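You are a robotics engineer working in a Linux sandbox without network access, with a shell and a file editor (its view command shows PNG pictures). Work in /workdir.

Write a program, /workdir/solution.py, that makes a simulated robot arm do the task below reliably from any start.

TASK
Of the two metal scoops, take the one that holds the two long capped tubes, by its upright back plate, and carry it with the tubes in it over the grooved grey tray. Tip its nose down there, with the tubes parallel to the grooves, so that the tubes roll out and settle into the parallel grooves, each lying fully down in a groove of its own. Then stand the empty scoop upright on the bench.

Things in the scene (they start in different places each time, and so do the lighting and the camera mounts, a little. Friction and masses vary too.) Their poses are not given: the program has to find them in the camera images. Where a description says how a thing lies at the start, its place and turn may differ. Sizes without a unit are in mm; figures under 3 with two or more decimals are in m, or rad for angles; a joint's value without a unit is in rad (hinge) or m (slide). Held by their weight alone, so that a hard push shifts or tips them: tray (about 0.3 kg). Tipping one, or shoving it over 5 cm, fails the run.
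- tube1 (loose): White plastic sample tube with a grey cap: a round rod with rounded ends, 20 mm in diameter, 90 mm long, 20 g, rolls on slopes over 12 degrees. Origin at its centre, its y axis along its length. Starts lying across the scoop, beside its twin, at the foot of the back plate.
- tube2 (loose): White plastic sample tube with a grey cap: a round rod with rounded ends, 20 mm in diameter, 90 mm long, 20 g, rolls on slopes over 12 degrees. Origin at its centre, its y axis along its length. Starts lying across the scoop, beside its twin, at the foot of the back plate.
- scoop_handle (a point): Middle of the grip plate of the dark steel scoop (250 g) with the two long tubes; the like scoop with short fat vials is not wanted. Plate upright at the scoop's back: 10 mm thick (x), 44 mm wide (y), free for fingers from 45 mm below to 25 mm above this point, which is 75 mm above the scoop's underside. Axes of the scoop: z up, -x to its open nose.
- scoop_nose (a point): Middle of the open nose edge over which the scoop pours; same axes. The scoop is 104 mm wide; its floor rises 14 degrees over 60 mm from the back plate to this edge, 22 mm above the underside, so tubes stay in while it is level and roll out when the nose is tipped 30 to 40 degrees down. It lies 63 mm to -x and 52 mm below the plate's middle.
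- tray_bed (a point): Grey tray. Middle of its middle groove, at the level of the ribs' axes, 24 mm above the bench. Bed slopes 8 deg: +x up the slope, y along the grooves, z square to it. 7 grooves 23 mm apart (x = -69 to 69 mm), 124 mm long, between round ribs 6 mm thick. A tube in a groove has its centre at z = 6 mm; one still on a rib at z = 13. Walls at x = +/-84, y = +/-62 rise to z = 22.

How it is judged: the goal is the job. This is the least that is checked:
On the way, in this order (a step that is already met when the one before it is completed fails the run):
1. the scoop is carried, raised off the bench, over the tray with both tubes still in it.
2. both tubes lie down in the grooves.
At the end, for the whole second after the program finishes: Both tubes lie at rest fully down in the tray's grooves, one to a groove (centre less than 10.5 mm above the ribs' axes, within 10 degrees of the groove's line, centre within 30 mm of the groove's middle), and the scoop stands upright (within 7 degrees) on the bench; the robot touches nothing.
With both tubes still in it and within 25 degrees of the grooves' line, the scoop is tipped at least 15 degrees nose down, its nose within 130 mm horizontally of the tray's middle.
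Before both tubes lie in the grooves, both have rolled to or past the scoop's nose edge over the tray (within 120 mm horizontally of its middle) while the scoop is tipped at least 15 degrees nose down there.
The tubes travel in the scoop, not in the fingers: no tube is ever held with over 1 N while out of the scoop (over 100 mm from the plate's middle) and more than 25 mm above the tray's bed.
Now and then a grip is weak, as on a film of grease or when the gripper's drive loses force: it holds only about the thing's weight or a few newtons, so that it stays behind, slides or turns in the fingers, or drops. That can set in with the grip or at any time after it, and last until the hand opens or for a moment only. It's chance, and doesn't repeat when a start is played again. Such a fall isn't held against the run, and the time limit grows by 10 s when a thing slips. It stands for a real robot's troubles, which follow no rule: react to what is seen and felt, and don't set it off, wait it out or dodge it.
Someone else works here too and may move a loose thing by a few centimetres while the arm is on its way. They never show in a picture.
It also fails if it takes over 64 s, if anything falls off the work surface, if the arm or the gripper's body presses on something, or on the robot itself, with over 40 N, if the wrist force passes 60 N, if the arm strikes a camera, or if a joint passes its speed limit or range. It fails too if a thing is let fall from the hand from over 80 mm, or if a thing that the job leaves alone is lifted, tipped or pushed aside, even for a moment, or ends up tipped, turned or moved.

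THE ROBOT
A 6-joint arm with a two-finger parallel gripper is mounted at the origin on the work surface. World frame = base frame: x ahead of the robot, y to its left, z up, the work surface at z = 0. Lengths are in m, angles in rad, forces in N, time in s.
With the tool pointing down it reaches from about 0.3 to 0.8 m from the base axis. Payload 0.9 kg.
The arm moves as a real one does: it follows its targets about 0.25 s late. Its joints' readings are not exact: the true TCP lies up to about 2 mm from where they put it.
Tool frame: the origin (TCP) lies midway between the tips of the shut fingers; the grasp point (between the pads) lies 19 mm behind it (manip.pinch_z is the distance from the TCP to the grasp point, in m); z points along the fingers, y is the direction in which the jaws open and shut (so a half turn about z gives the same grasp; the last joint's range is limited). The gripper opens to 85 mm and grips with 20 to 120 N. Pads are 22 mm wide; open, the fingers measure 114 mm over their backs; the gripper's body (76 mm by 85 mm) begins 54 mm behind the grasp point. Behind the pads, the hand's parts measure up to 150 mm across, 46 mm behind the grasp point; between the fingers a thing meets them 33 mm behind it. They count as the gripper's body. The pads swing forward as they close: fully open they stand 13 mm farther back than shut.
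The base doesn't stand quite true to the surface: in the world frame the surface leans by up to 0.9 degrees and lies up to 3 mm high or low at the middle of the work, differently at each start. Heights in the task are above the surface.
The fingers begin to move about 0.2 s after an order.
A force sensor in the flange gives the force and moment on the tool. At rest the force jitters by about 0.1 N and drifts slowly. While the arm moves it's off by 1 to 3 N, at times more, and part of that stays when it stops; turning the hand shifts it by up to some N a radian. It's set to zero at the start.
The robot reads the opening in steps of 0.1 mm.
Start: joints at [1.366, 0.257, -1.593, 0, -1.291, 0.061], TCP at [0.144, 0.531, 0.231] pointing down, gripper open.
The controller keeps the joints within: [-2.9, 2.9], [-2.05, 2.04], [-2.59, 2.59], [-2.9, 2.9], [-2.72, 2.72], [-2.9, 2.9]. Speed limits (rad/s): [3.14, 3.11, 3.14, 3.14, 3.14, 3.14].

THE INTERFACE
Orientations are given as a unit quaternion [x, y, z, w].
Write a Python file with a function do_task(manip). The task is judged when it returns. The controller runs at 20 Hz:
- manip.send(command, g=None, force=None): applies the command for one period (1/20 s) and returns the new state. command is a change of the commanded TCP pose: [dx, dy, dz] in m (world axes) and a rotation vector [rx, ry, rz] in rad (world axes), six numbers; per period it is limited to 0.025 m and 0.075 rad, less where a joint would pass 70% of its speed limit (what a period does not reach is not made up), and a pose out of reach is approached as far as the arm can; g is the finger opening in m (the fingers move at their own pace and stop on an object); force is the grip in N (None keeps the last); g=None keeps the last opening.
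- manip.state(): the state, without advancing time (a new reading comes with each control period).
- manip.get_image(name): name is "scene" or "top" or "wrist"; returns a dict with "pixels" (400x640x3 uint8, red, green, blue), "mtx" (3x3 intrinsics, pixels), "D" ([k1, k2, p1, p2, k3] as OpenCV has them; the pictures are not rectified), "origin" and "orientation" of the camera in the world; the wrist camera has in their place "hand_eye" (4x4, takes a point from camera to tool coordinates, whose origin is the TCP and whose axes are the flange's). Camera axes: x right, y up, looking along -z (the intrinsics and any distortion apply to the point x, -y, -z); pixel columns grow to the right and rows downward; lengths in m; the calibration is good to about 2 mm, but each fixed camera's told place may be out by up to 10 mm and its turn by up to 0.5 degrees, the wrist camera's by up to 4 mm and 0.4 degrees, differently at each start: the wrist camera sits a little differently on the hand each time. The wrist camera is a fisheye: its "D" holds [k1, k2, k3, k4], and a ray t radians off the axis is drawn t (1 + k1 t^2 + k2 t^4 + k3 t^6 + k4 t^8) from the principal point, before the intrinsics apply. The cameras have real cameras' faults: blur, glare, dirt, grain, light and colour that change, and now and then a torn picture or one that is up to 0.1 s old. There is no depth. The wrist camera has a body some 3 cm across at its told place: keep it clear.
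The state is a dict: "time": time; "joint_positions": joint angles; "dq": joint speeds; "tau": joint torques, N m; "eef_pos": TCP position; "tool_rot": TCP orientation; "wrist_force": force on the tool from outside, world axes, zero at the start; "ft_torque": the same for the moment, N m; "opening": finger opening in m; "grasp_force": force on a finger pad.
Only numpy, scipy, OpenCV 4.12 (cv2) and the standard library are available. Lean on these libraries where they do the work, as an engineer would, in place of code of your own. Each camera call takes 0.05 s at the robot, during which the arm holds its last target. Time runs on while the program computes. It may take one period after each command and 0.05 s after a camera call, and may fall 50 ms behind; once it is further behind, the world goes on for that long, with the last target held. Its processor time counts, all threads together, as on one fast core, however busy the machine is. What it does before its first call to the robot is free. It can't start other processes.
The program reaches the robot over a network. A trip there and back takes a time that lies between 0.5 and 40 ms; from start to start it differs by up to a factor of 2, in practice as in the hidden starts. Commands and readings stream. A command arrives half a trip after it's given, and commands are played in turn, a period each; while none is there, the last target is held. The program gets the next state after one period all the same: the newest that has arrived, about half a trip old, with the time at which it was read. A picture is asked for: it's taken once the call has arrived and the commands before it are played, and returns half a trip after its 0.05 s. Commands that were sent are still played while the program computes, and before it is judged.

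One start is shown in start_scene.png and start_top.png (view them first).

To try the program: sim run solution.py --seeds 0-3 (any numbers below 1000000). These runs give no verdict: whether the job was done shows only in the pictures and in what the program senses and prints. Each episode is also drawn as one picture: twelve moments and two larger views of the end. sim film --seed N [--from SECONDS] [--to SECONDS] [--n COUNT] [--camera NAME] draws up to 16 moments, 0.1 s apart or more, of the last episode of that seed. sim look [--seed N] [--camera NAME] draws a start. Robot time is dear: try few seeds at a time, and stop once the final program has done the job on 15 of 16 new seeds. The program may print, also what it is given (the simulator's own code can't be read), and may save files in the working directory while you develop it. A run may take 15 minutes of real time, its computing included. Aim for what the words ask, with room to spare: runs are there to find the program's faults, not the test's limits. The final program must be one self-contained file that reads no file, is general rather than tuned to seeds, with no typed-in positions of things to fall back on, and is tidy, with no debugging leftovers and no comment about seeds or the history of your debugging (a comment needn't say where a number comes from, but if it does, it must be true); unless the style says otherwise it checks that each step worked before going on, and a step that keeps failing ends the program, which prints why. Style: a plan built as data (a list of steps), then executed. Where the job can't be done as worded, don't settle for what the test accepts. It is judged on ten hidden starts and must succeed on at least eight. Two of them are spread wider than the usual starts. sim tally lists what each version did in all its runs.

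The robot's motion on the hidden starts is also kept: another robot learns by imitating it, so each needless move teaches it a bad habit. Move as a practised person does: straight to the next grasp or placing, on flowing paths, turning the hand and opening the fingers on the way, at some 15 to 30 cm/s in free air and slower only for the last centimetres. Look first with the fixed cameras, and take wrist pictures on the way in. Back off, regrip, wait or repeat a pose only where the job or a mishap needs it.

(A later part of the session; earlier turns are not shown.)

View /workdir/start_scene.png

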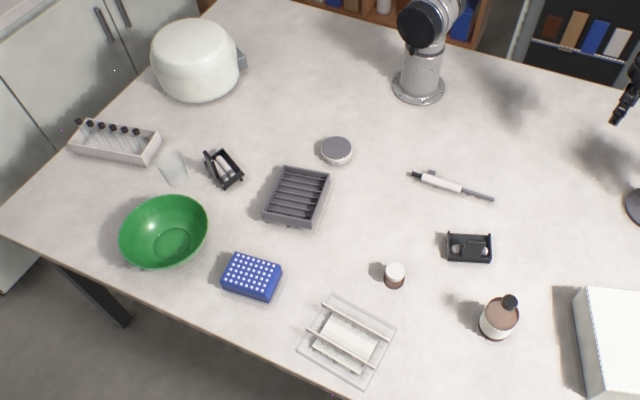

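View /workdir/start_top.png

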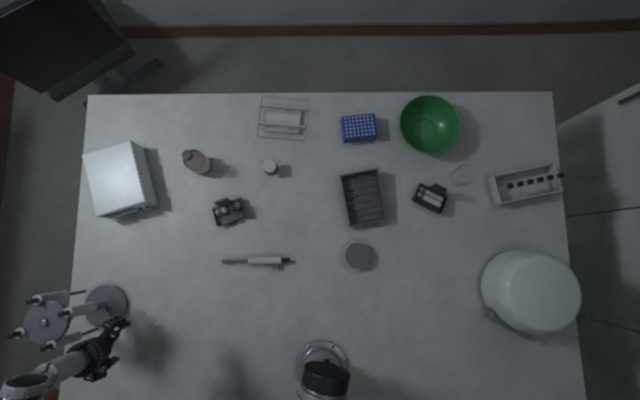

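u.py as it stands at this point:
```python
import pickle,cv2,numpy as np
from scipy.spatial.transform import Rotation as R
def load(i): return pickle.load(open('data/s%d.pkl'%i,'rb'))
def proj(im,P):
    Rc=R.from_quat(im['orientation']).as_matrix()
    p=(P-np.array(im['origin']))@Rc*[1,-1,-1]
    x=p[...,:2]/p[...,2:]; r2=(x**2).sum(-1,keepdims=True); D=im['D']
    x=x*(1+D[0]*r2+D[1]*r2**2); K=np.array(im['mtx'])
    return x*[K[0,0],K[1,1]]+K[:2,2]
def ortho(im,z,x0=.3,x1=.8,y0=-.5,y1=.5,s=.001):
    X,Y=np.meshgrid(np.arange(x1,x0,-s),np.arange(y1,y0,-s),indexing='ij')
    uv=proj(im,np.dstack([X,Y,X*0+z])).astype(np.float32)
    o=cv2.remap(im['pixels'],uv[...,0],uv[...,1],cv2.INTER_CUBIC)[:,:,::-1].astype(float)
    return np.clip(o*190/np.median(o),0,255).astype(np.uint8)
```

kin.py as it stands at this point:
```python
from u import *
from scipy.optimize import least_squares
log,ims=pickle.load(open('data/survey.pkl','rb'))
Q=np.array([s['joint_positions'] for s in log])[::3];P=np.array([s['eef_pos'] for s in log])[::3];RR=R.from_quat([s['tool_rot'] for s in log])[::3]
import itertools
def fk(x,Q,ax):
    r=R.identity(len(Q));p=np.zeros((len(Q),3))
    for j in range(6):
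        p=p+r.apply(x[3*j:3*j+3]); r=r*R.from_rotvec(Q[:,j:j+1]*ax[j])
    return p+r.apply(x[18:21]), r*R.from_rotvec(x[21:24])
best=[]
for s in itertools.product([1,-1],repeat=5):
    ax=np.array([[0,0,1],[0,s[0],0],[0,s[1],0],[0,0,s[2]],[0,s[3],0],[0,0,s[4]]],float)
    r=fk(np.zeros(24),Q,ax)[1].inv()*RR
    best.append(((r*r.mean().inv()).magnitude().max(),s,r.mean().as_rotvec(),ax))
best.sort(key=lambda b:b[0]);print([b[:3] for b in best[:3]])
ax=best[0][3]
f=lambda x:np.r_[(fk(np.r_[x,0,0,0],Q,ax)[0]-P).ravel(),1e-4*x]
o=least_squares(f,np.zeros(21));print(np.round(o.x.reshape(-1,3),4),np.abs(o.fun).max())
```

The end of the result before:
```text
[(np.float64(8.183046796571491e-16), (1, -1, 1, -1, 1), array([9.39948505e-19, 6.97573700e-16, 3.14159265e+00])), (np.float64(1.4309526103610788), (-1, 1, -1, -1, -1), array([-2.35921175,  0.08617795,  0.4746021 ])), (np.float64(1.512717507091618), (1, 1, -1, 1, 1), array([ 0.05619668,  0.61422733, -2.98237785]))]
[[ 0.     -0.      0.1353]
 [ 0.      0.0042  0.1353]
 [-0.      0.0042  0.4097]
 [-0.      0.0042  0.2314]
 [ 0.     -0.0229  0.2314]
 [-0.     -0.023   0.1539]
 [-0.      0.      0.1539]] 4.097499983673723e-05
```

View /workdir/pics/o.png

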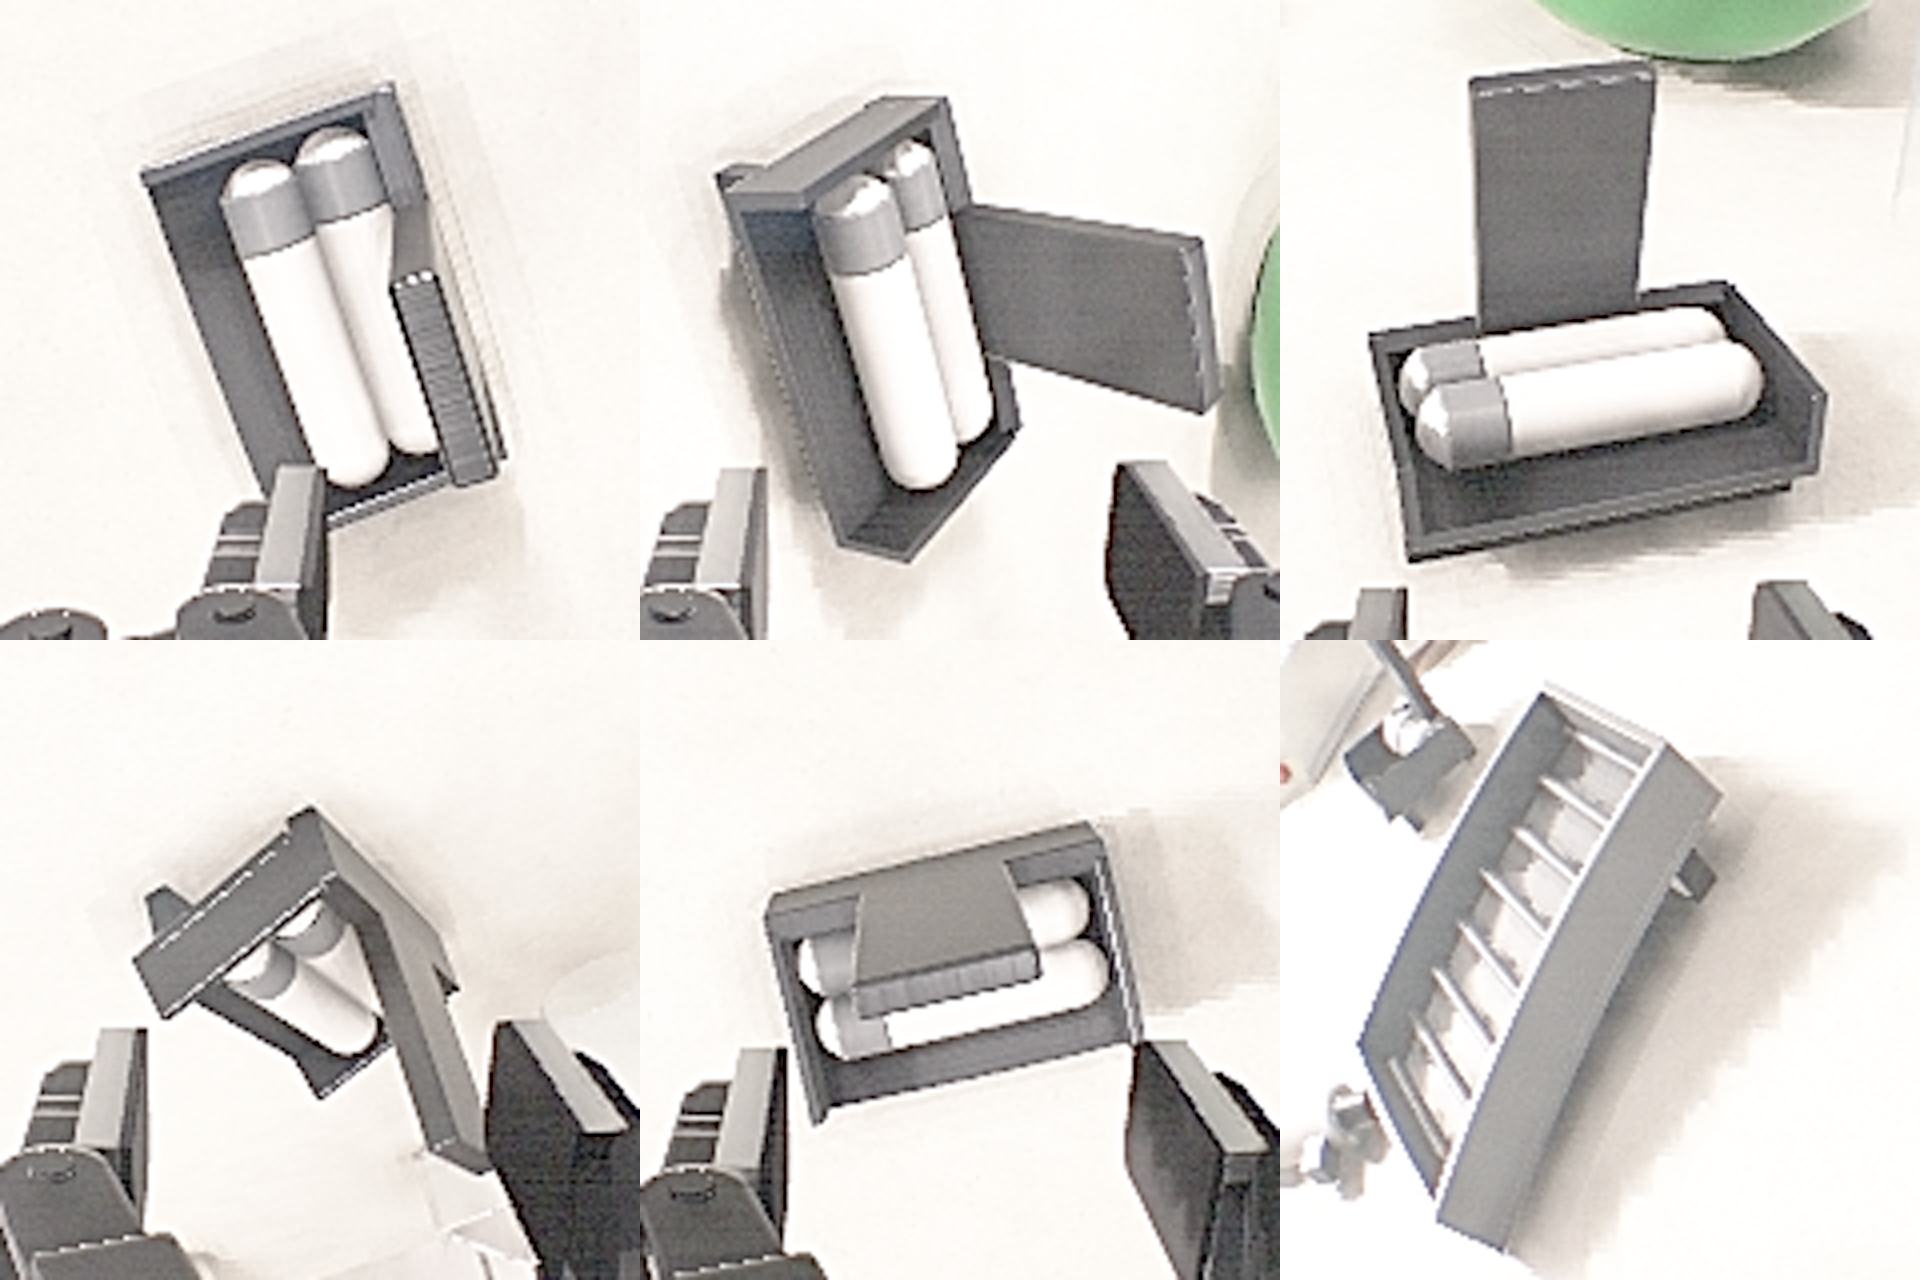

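```bash
cd /workdir; cat > vis.py <<'E'
import cv2
import numpy as np
from scipy.spatial.transform import Rotation

MM = 1e-3

# ---------------------------------------------------------------- poses

def pose(xyz=(0, 0, 0), rotvec=(0, 0, 0)):
    T = np.eye(4)
    T[:3, :3] = cv2.Rodrigues(np.array(rotvec, float))[0]
    T[:3, 3] = xyz
    return T


def pose_from_quat(xyz, quat):
    return pose(xyz, Rotation.from_quat(quat).as_rotvec())


def apply(T, points):
    return np.asarray(points) @ T[:3, :3].T + T[:3, 3]


def difference(A, B):
    """Shift and turn, in world axes, that take pose A to pose B."""
    turn = Rotation.from_matrix(B[:3, :3] @ A[:3, :3].T).as_rotvec()
    return np.r_[B[:3, 3] - A[:3, 3], turn]


def displaced(T, d):
    """The inverse of difference()."""
    out = pose(T[:3, 3] + d[:3], d[3:])
    out[:3, :3] = out[:3, :3] @ T[:3, :3]
    return out


def heading(T):
    return np.arctan2(T[1, 0], T[0, 0])


inv = np.linalg.inv

# ---------------------------------------------------------------- shapes

def box(x, y, z, frame=np.eye(4)):
    """A box given by its limits in mm: (pose of its centre, half sizes)."""
    limits = np.sort(np.array([x, y, z], float)) * MM
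    return frame @ pose(limits.mean(1)), np.diff(limits)[:, 0] / 2


class Shape:
    """A union of boxes, with points sampled along their edges."""

    def __init__(self, boxes, spacing=0.005):
        self.to_box = np.array([inv(T) for T, _ in boxes])
        self.half = np.array([h for _, h in boxes])
        points, along = [], []
        for T, half in boxes:
            for axis in range(3):
                n = int(2 * half[axis] / spacing)
                for signs in ((1, 1), (1, -1), (-1, 1), (-1, -1)):
                    for t in (np.arange(n) + 0.5) / max(n, 1) * 2 - 1:
                        points.append(apply(T, np.insert(np.array(signs, float), axis, t) * half))
                        along.append(T[:3, axis])
        self.points, self.along = np.array(points), np.array(along)

    def hides(self, T, eye, points, reach=np.inf):
        """Which rays from eye through points meet the shape at pose T (within reach ray lengths)."""
        M = self.to_box @ inv(T)
        start = (M[:, :3, :3] @ eye + M[:, :3, 3])[:, :, None]
        ray = M[:, :3, :3] @ (points - eye).T + 1e-12
        a, b = (-self.half[:, :, None] - start) / ray, (self.half[:, :, None] - start) / ray
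        enter, leave = np.minimum(a, b).max(1), np.maximum(a, b).min(1)
        return ((enter < leave) & (leave > 0) & (enter < reach)).any(0)

    def outline(self, T, eye):
        """Edge points on the silhouette and their outward normals, in the shape's own frame."""
        own = np.eye(4)
        eye = apply(inv(T), eye)
        normal = np.cross(self.along, self.points - eye)
        normal /= np.linalg.norm(normal, axis=1, keepdims=True)
        front = self.hides(own, eye, self.points + 0.4 * MM * normal)
        back = self.hides(own, eye, self.points - 0.4 * MM * normal)
        keep = front != back
        points, along = self.points[keep], self.along[keep]
        normal = np.where(front[keep, None], -normal[keep], normal[keep])
        clear = ~self.hides(own, eye, points + 3 * MM * normal)
        return points[clear], along[clear], normal[clear]


def hand_shape(opening):
    """A generous hull of the gripper in the tool frame."""
    g = opening / MM / 2
    boxes = [box((-45, 45), (-80, 80), (-130, -68))]
    for s in (1, -1):
        boxes += [box((-15, 15), (s * (g - 3), s * (g + 18)), (-45, 3)),
                  box((-24, 24), (s * (g - 3), s * (g + 42)), (-75, -36))]
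    return Shape(boxes, spacing=np.inf)

# ---------------------------------------------------------------- pictures

class View:
    """A picture with its camera's pose and lens."""

    def __init__(self, image, state=None):
        self.K, self.D = np.array(image["mtx"], float), np.array(image["D"], float)
        self.fisheye = "hand_eye" in image
        self.blockers = []
        if self.fisheye:
            self.tool = pose_from_quat(state["eef_pos"], state["tool_rot"])
            T = self.tool @ np.array(image["hand_eye"])
            self.blockers.append((hand_shape(state["opening"]), self.tool))
        else:
            T = pose_from_quat(image["origin"], image["orientation"])
        self.eye = T[:3, 3]
        self.to_camera = inv(T @ np.diag([1.0, -1, -1, 1]))
        self.grey = cv2.cvtColor(image["pixels"], cv2.COLOR_RGB2GRAY).astype(np.float32)
        self.grey /= max(np.percentile(self.grey[::8, ::8], 75), 1.0)

    def project(self, points):
        p, zero = apply(self.to_camera, points).reshape(-1, 1, 3), np.zeros(3)
        lens = cv2.fisheye if self.fisheye else cv2
        return lens.projectPoints(p, zero, zero, self.K, self.D)[0].reshape(np.shape(points)[:-1] + (2,))

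    def sees(self, points):
        uv = self.project(points)
        ok = ((uv > 6) & (uv < np.array(self.grey.shape[::-1]) - 7)).all(1)
        ok &= apply(self.to_camera, points)[:, 2] > 0.4 * np.linalg.norm(points - self.eye, axis=1)
        for shape, T in self.blockers:
            ok &= ~shape.hides(T, self.eye, points)
        return ok

    def edges(self, shape, T):
        """The visible outline: points in the shape's frame, and their outward normals in the picture."""
        points, along, normal = shape.outline(T, self.eye)
        uv, ahead, out = self.project(apply(T, [points, points + MM * along, points + MM * normal]))
        across = (ahead - uv)[:, ::-1] * [1, -1]
        across *= np.sign((across * (out - uv)).sum(1, keepdims=True))
        across /= np.linalg.norm(across, axis=1, keepdims=True) + 1e-9
        ok = self.sees(apply(T, points + 2 * MM * normal))
        return points[ok], across[ok]


def sample(image, uv):
    uv = np.asarray(uv, np.float32)
    return cv2.remap(image, uv, None, cv2.INTER_LINEAR, borderMode=cv2.BORDER_REPLICATE)


def edge_offsets(view, uv, normal, reach):
    """Distance along each normal to the best dark-to-light step within reach, and its strength."""
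    steps = np.arange(-reach - 1, reach + 1.1, 0.5)
    side = normal[:, None, ::-1] * [1, -1]
    line = uv[:, None] + steps[:, None] * normal[:, None]
    profile = sum(sample(view.grey, line + k * side) for k in (-1, 0, 1)) / 3
    rise = np.sqrt(profile[:, 3:] + 0.02) - np.sqrt(profile[:, :-3] + 0.02)
    at = (steps[3:] + steps[:-3]) / 2
    best = np.argmax(rise * np.exp(-0.5 * (at / reach) ** 2), 1)
    near = np.maximum(rise, 0) ** 2 * (np.abs(at - at[best, None]) < 1.1)
    return (near @ at) / (near.sum(1) + 1e-9), rise[np.arange(len(uv)), best]
E
cat > shapefit.py <<'E'
from vis import *
import pickle
from scipy.optimize import least_squares
log,ims=pickle.load(open('data/survey.pkl','rb'))
def scoop(p):
    F=pose(np.array([-5,0,8])*MM,(0,np.radians(14),0))
    b=[box((-5,5),(-22,22),(p['bz'],100)),box((p['nose'],0),(-p['w'],p['w']),(-p['ft'],0),F),
       box((-5,p['bx']),(-p['w'],p['w']),(0,p['bz'])),box((p['f0'],p['f0']+6),(-p['fw'],p['fw']),(0,16))]
    for s in(1,-1): b.append(box((p['nose'],0),(s*49,s*p['w']),(-p['ft'],p['wh']),F))
    return b
def tray(p):
    F=pose((0,0,.024),(0,-np.radians(8),0))
    return [box((-p['tx'],p['tx']),(-p['ty'],p['ty']),(p['tb'],22),F)]
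P=dict(bz=28,nose=-60,w=52,ft=3,bx=5,f0=-56,fw=50,wh=16,tx=87,ty=65,tb=-10)
keys=list(P)
x=np.r_[[P[k] for k in keys],np.zeros(18)].astype(float)
S0=pose((.553,-.318,0),(0,0,.21));T0=pose((.462,.072,0),(0,0,-.3))
def unpack(x):
    p=dict(zip(keys,x));r=x[len(keys):]*MM
    return p,displaced(S0,r[:6]),displaced(T0,r[6:12]),pose(r[12:15],r[15:])
def views(H):
    return [View(dict(i,hand_eye=H@np.array(i['hand_eye'])),s) for i,s in ims]
import vis
def fixedpts(boxes,ref):
    out=[]
    for (T,h),(T0,h0) in zip(boxes,ref):
        s=Shape([(T0,h0)],.003); out.append((apply(inv(T0),s.points)/h0))
    return out
for reach in (12,8,6,4,3,3,2,2):
    p,S,T,H=unpack(x);V=views(H);obs=[]
    for k,v in enumerate(V):
        f,O=(tray,T) if k<5 else (scoop,S)
        b=f(p);sh=Shape(b,.003);pts,n=v.edges(sh,O)
        idx=[np.argmin(((sh.points-q)**2).sum(1)) for q in pts]
        uv=v.project(apply(O,pts));d,st=edge_offsets(v,uv,n,reach);ok=st>.06
        obs.append((f,fixedpts(b,b),np.array(idx)[ok],(uv+d[:,None]*n)[ok],n[ok]))
    def res(y):
        p,S,T,H=unpack(y);r=[]
        for (f,unit,idx,uv,n),v,(im,s) in zip(obs,V,ims):
            v.to_camera=inv(v.tool@H@np.array(im['hand_eye'])@np.diag([1.,-1,-1,1]))
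            pts=np.vstack([apply(B,u*h) for (B,h),u in zip(f(p),unit)])[idx]
            r.append(((v.project(apply(T if f is tray else S,pts))-uv)*n).sum(1))
        return np.r_[np.concatenate(r),(y[:len(keys)]-[P[k] for k in keys])*(.1 if reach<8 else 3),y[len(keys):]*.05]
    o=least_squares(res,x,loss='soft_l1',f_scale=.7,max_nfev=15);x=o.x
    print(reach,np.median(abs(o.fun)))
print({k:round(float(v),1) for k,v in zip(keys,x)},np.round(x[len(keys):].reshape(3,6),1))
p,S,T,H=unpack(x);V=views(H);out=[]
for k,v in enumerate(V):
    f,O=(tray,T) if k<5 else (scoop,S)
    sh=Shape(f(p),.002);W=apply(O,sh.points);uv=v.project(W[~sh.hides(O,v.eye,W,.995)])
    w=120 if k<5 else 80;z=480/(2*w);c=uv.mean(0).astype(int)-w;c=np.clip(c,0,[640-2*w,400-2*w])
    im=cv2.resize(ims[k][0]['pixels'][c[1]:c[1]+2*w,c[0]:c[0]+2*w,::-1],None,fx=z,fy=z,interpolation=cv2.INTER_CUBIC);im=(255*(im/255.)**.6).astype(np.uint8)
    for q in uv: cv2.circle(im,tuple(np.round((q-c+.5)*z-.5).astype(int)),1,(0,0,255),-1)
    out.append(im)
cv2.imwrite('pics/o.png',np.vstack([np.hstack(out[i*4:i*4+4]) for i in range(3)]))
E
python3 shapefit.py
```

View /workdir/pics/o.png

```text
12 0.501010670210329
8 0.36610041902064056
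6 0.32105829347049686
4 0.30223524591628226
3 0.30522807030700194
3 0.28520594285835843
2 0.26976969293655056
2 0.25984187234811945
{'bz': 24.3, 'nose': -60.9, 'w': 52.7, 'ft': 6.4, 'bx': 5.1, 'f0': -53.9, 'fw': 52.4, 'wh': 19.2, 'tx': 82.8, 'ty': 57.7, 'tb': -18.3} [[ 10.4  12.8  -0.4  12.5   7.4  13.3]
 [-12.9   8.2   7.3 -16.1  13.1  -2.6]
 [  4.8  -2.3  -4.6  -7.4   0.7  14.5]]
```

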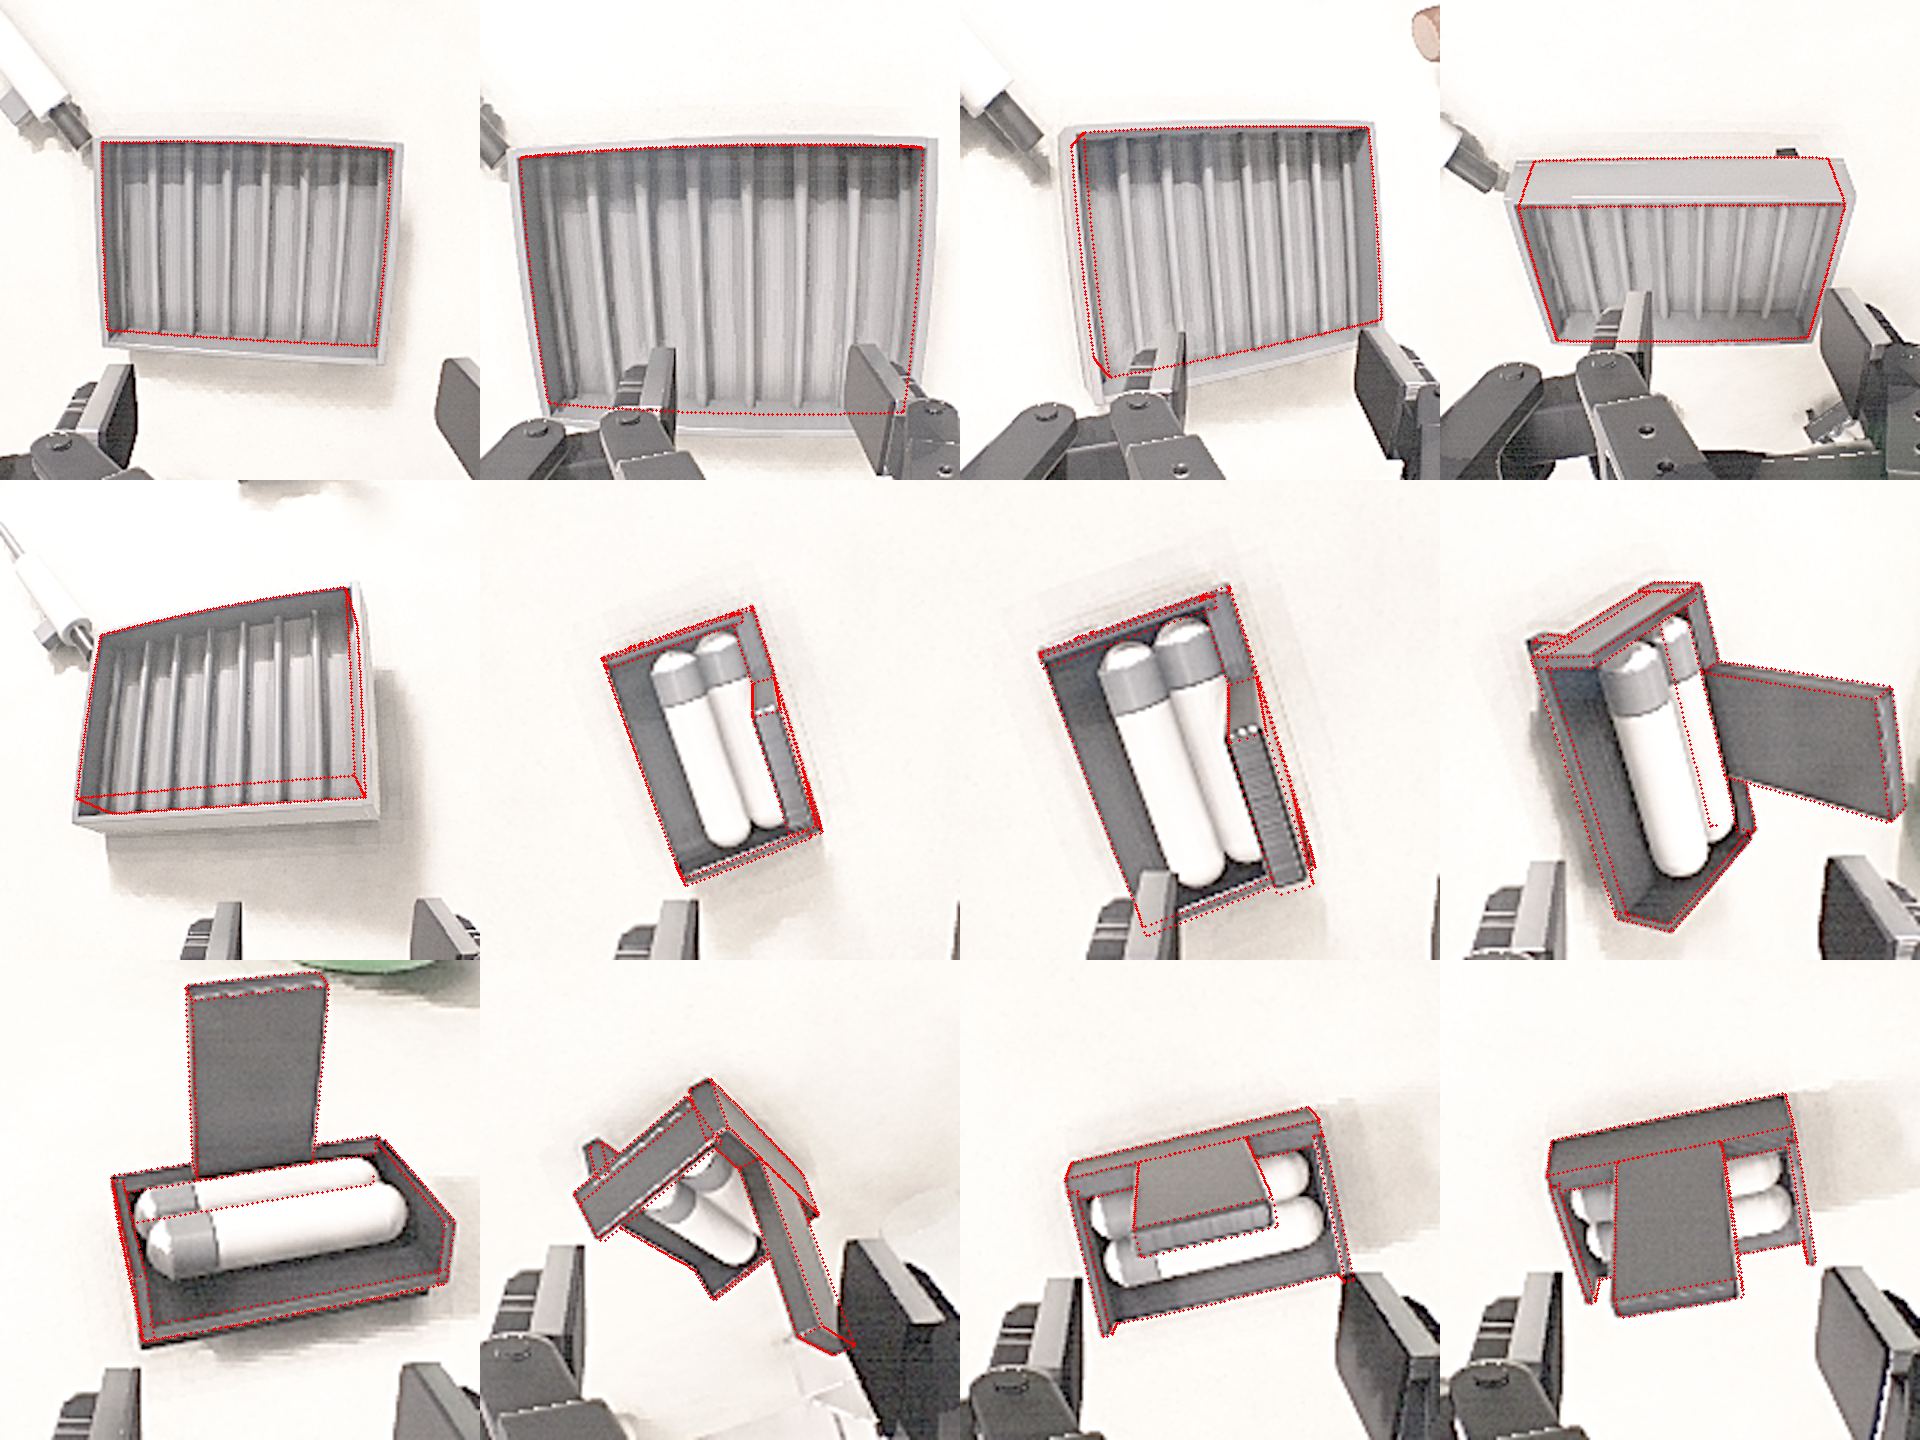

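```bash
cd /workdir; sed -i 's|rise = np.sqrt(profile\[:, 3:\] + 0.02) - np.sqrt(profile\[:, :-3\] + 0.02)|rise = profile[:, 3:] - profile[:, :-3]|' vis.py
sed -i "s/tx=87,ty=65,tb=-10/tx=88,ty=66,tb=-10/; s/S0=pose((.553,-.318,0),(0,0,.21));T0=pose((.462,.072,0),(0,0,-.3))/S0=pose((.561,-.308,0),(0,0,.22));T0=pose((.451,.072,0),(0,0,-.3))/; s/for reach in (12,8,6,4,3,3,2,2)/for reach in (12,8,8,8,6,4,3,3,2,2)/; s/ok=st>.06/ok=st>.15/" shapefit.py; python3 shapefit.py
```

View /workdir/pics/o.png

```text
12 0.3136353456264944
8 0.32208406740432655
8 0.31977031068962564
8 0.32096183624345165
6 0.29270383109172676
4 0.2880380777452414
3 0.281385211275848
3 0.2629037064762541
2 0.2541902260617477
2 0.2545108506815474
{'bz': 24.6, 'nose': -60.7, 'w': 52.5, 'ft': 6.2, 'bx': 5.2, 'f0': -53.6, 'fw': 52.3, 'wh': 19.3, 'tx': 83.0, 'ty': 57.6, 'tb': -17.7} [[  2.3   2.7  -0.6   9.4   5.5   8.3]
 [ -1.5   7.9   6.7 -15.3  17.4   1.5]
 [  4.5  -1.9  -3.   -5.5   0.8  10.9]]
```

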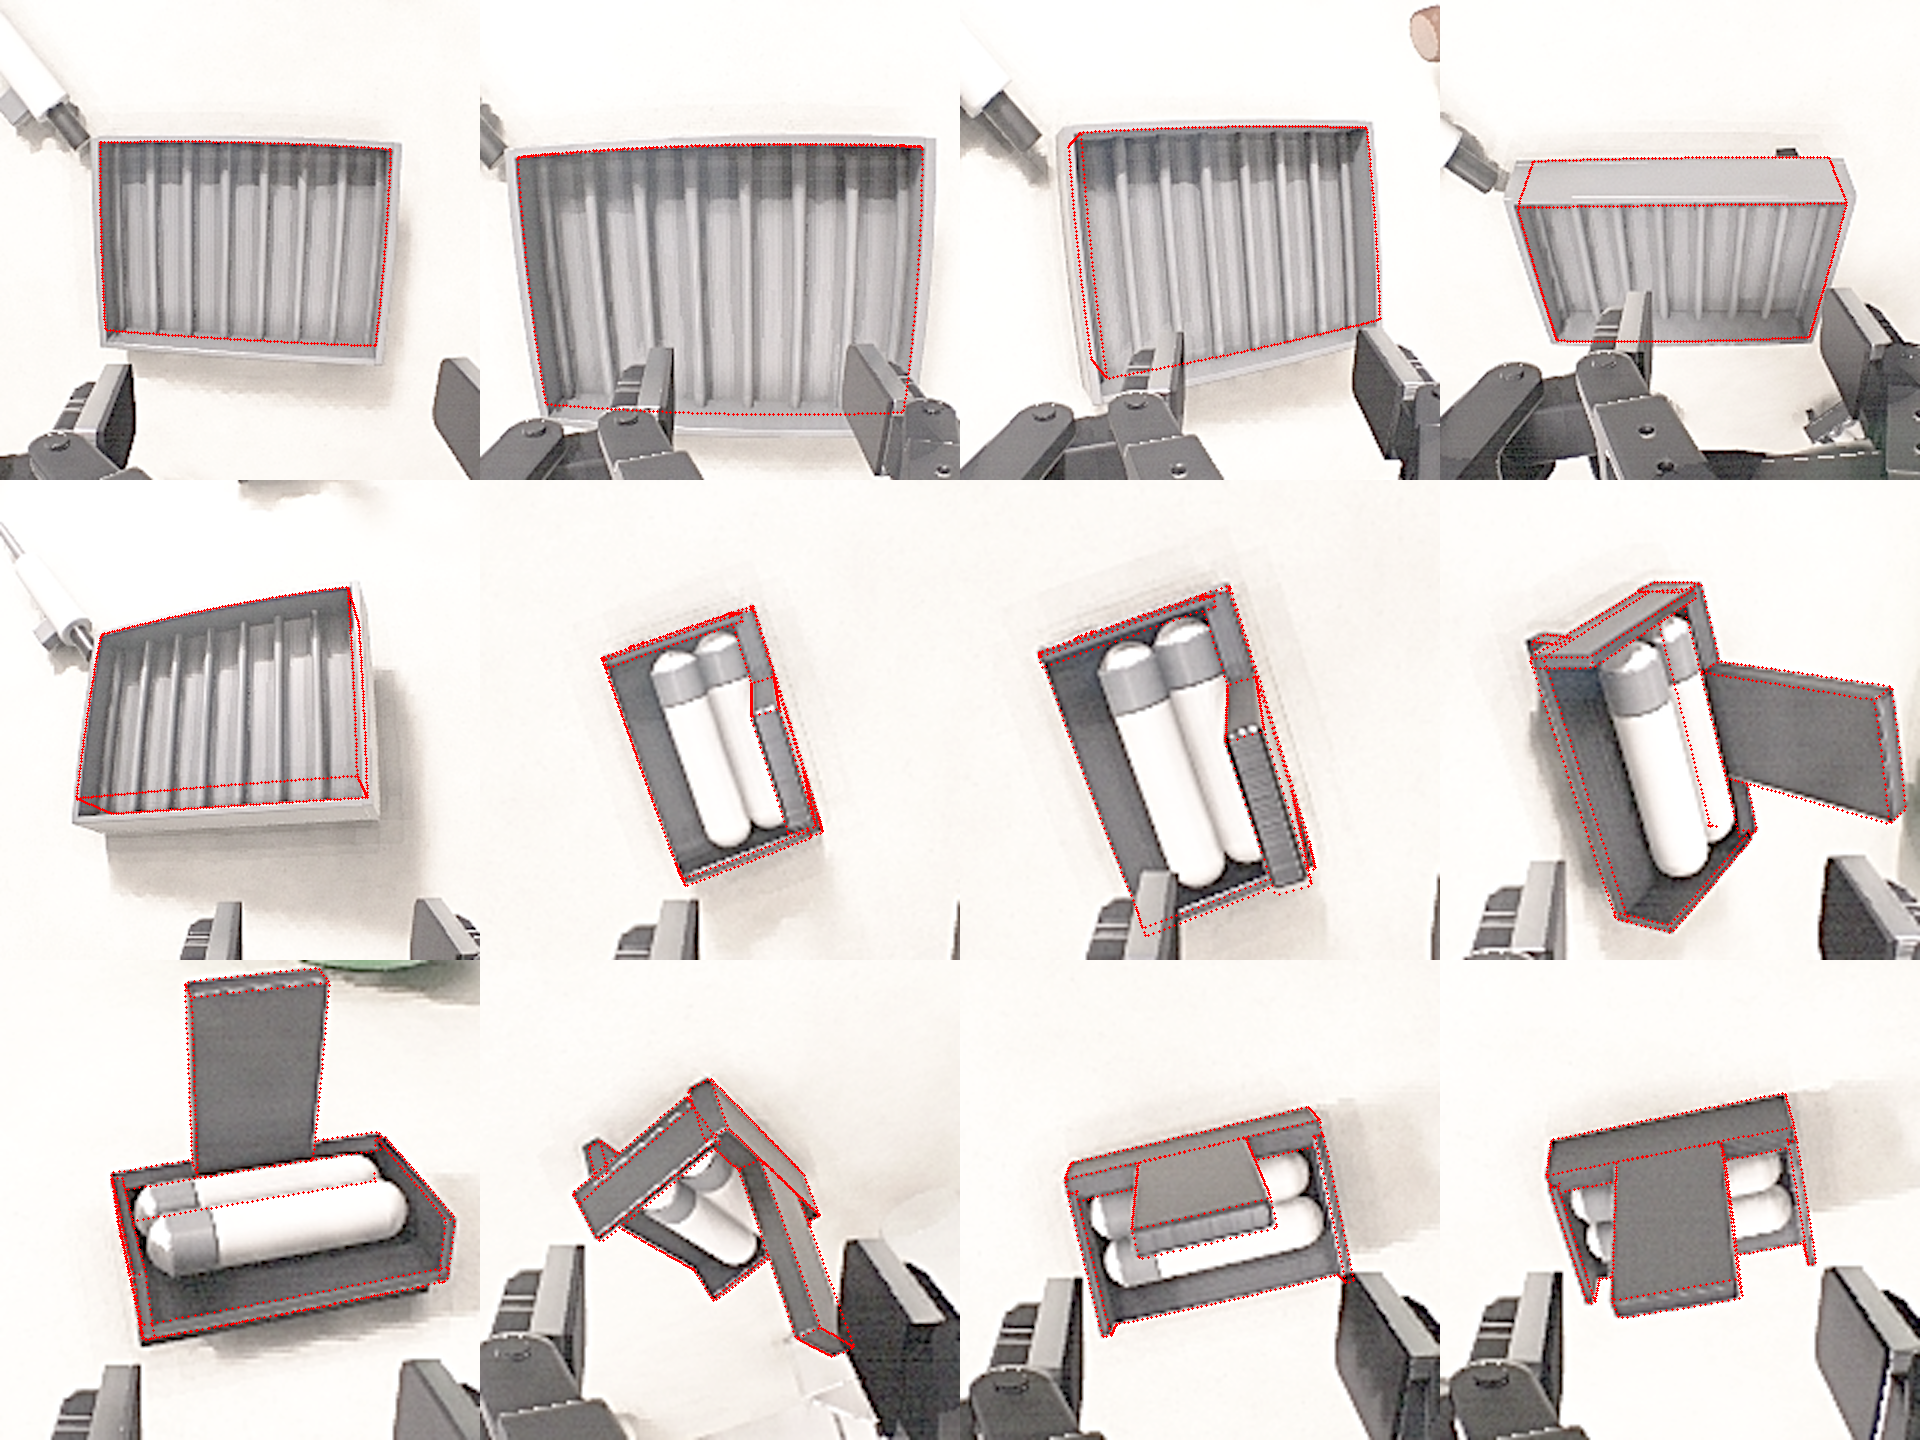

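```bash
cd /workdir; sed -i 's|best = np.argmax(rise \* np.exp|best = np.argmax(rise * np.minimum(profile[:, 3:], 1) ** 2 * np.exp|' vis.py
sed -i "s/(.1 if reach<8 else 3)/(.1 if reach<6 else 300)/; s/(12,8,8,8,6/(20,16,12,8,6/" shapefit.py; python3 shapefit.py
```

View /workdir/pics/o.png

```text
20 0.8147470815297133
16 0.8068992358191189
12 0.6165922486569878
8 0.5894955218413114
6 0.49544768961605334
4 0.3169391388910883
3 0.26542983755826693
3 0.2591241368591123
2 0.22613159774991798
2 0.22098593487807447
{'bz': 25.5, 'nose': -61.6, 'w': 52.3, 'ft': 5.6, 'bx': 4.1, 'f0': -55.6, 'fw': 52.0, 'wh': 19.7, 'tx': 89.2, 'ty': 64.6, 'tb': -15.2} [[  3.5   3.   -1.4   3.5   2.1  23.3]
 [ -3.1   0.9   4.  -16.7  10.9  15.5]
 [  4.6  -1.1  -1.1  -0.8  -1.7  -2.7]]
```

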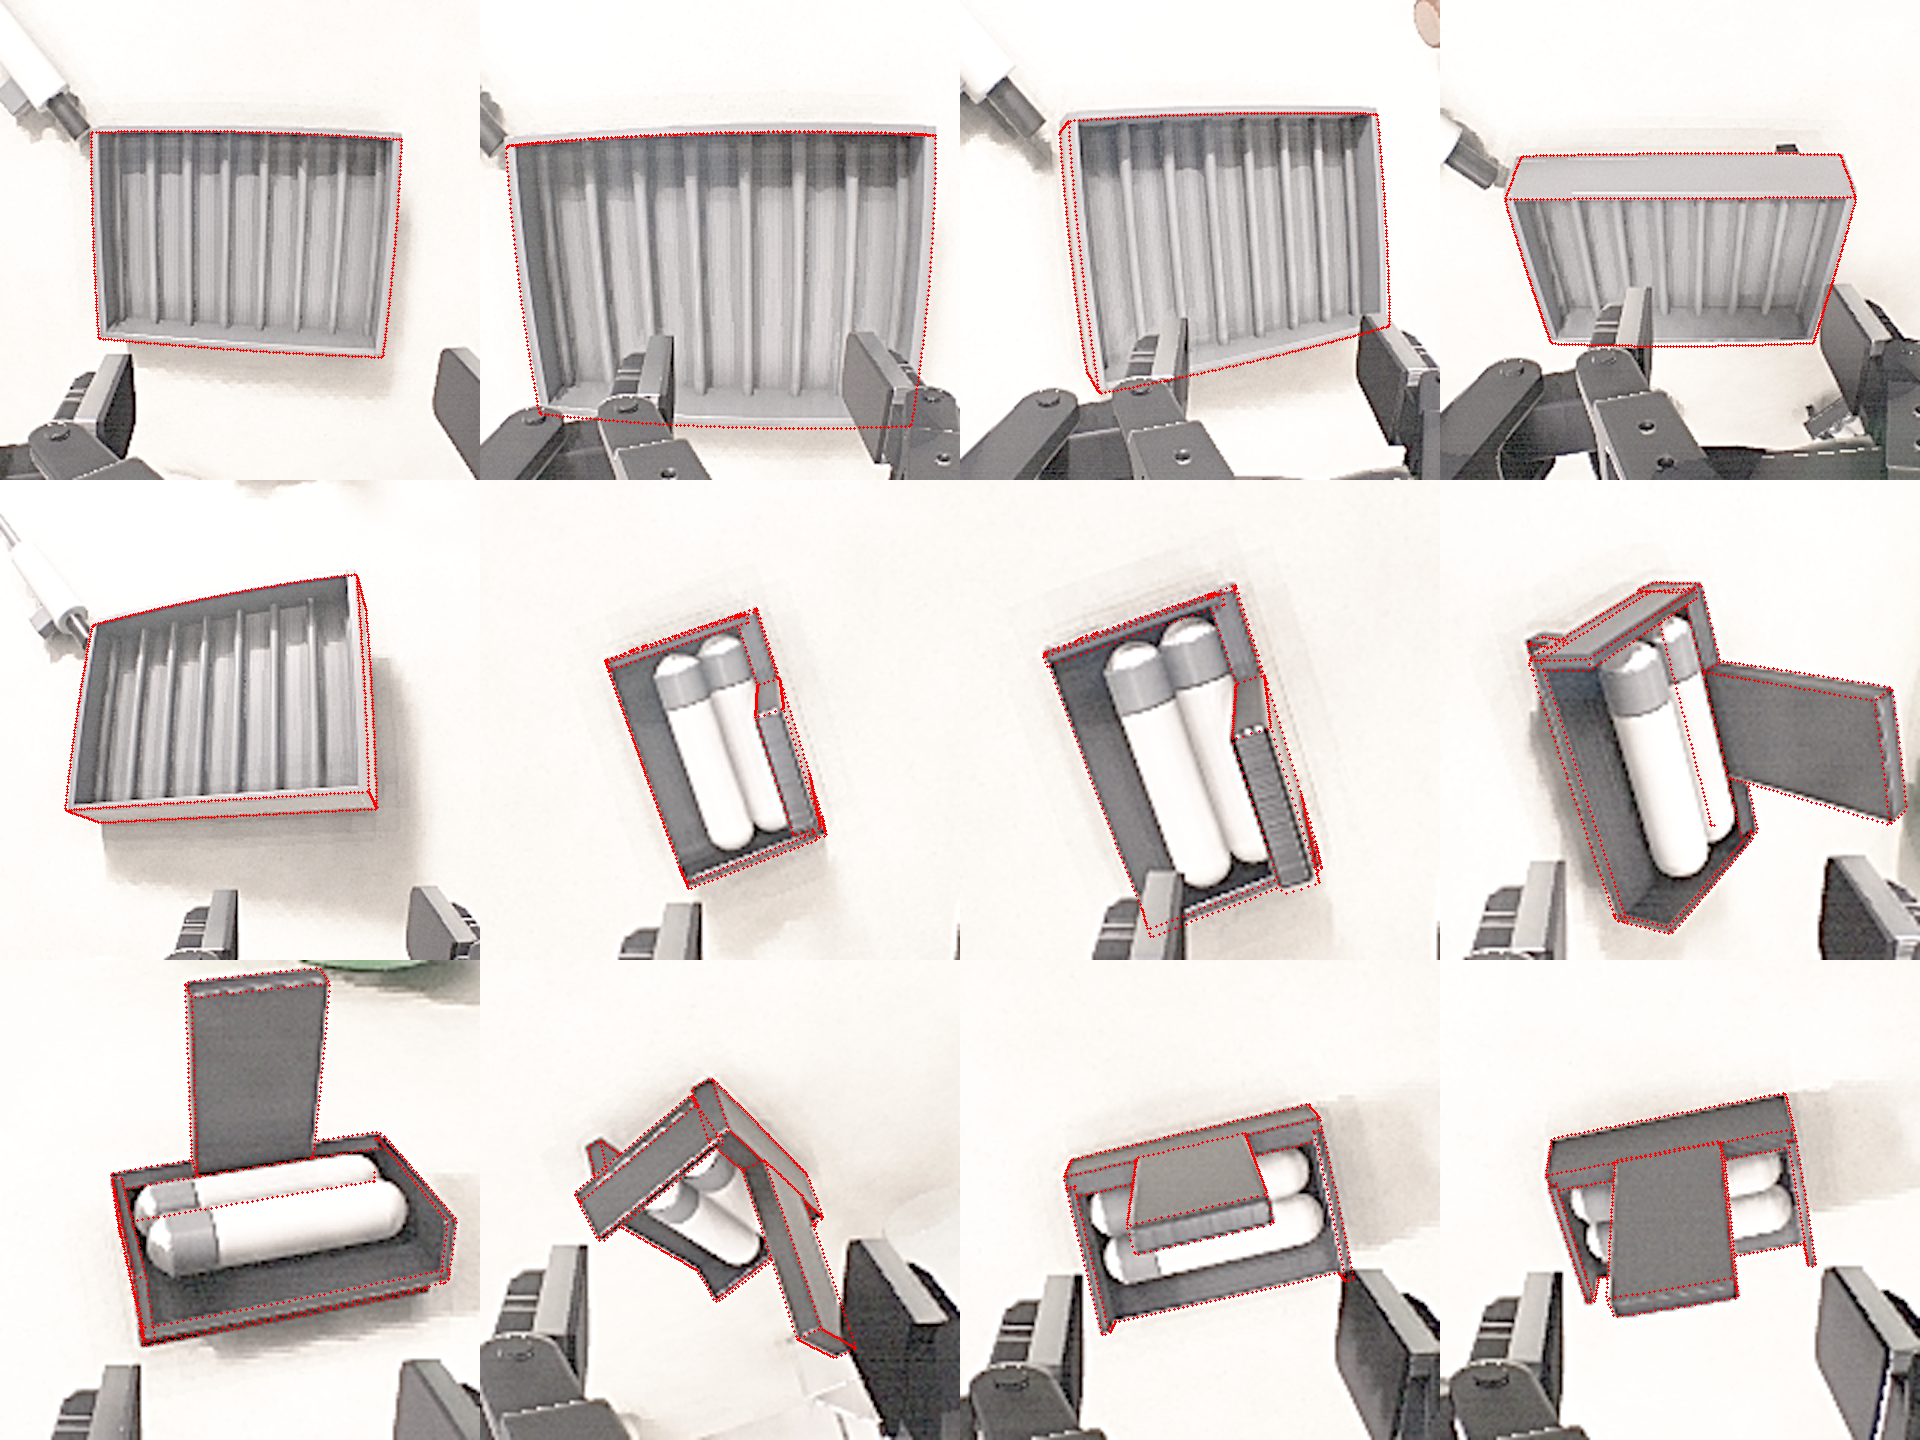

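```bash
cd /workdir; grep -n "best =" vis.py; python3 -c "
from u import *
log,ims=pickle.load(open('data/survey.pkl','rb'))
g=cv2.cvtColor(ims[1][0]['pixels'],cv2.COLOR_RGB2GRAY)
print(g[124:142,325]);print(g[180,215:235],g[180,420:440])"
sed -i 's/tx=88,ty=66,tb=-10/tx=89,ty=67,tb=-12/; s/T0=pose((.451,.072,0)/T0=pose((.449,.075,0.003)/' shapefit.py; python3 shapefit.py
```

View /workdir/pics/o.png

```text
157:    best = np.argmax(rise * np.minimum(profile[:, 3:], 1) ** 2 * np.exp(-0.5 * (at / reach) ** 2), 1)
[246 246 246 245 249 251 255 179 183 190 208 192  50  69  71  74  74  90]
[250 249 250 251 251 255 169 184 184 200 197  55  63  77  75  80  74  74
  64  60] [ 98 111 121 124 126 112 186 191 188 185 185 157 250 244 240 241 241 244
 249 246]
20 0.7555365557134611
16 0.6735275120197025
12 0.6431301267731404
8 0.5107678923814454
6 0.4128627191762584
4 0.2851957888207725
3 0.24750666210397695
3 0.25735829245763164
2 0.24855283730922761
2 0.23324394849092273
{'bz': 25.5, 'nose': -61.7, 'w': 52.3, 'ft': 5.6, 'bx': 4.0, 'f0': -55.8, 'fw': 52.0, 'wh': 19.8, 'tx': 89.1, 'ty': 64.6, 'tb': -15.2} [[  3.5   3.1  -1.4   4.1   1.   22.9]
 [ -1.1  -2.1   1.  -17.5  10.8  15.2]
 [  4.5  -1.1  -0.9  -0.8  -1.2  -2.4]]
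```

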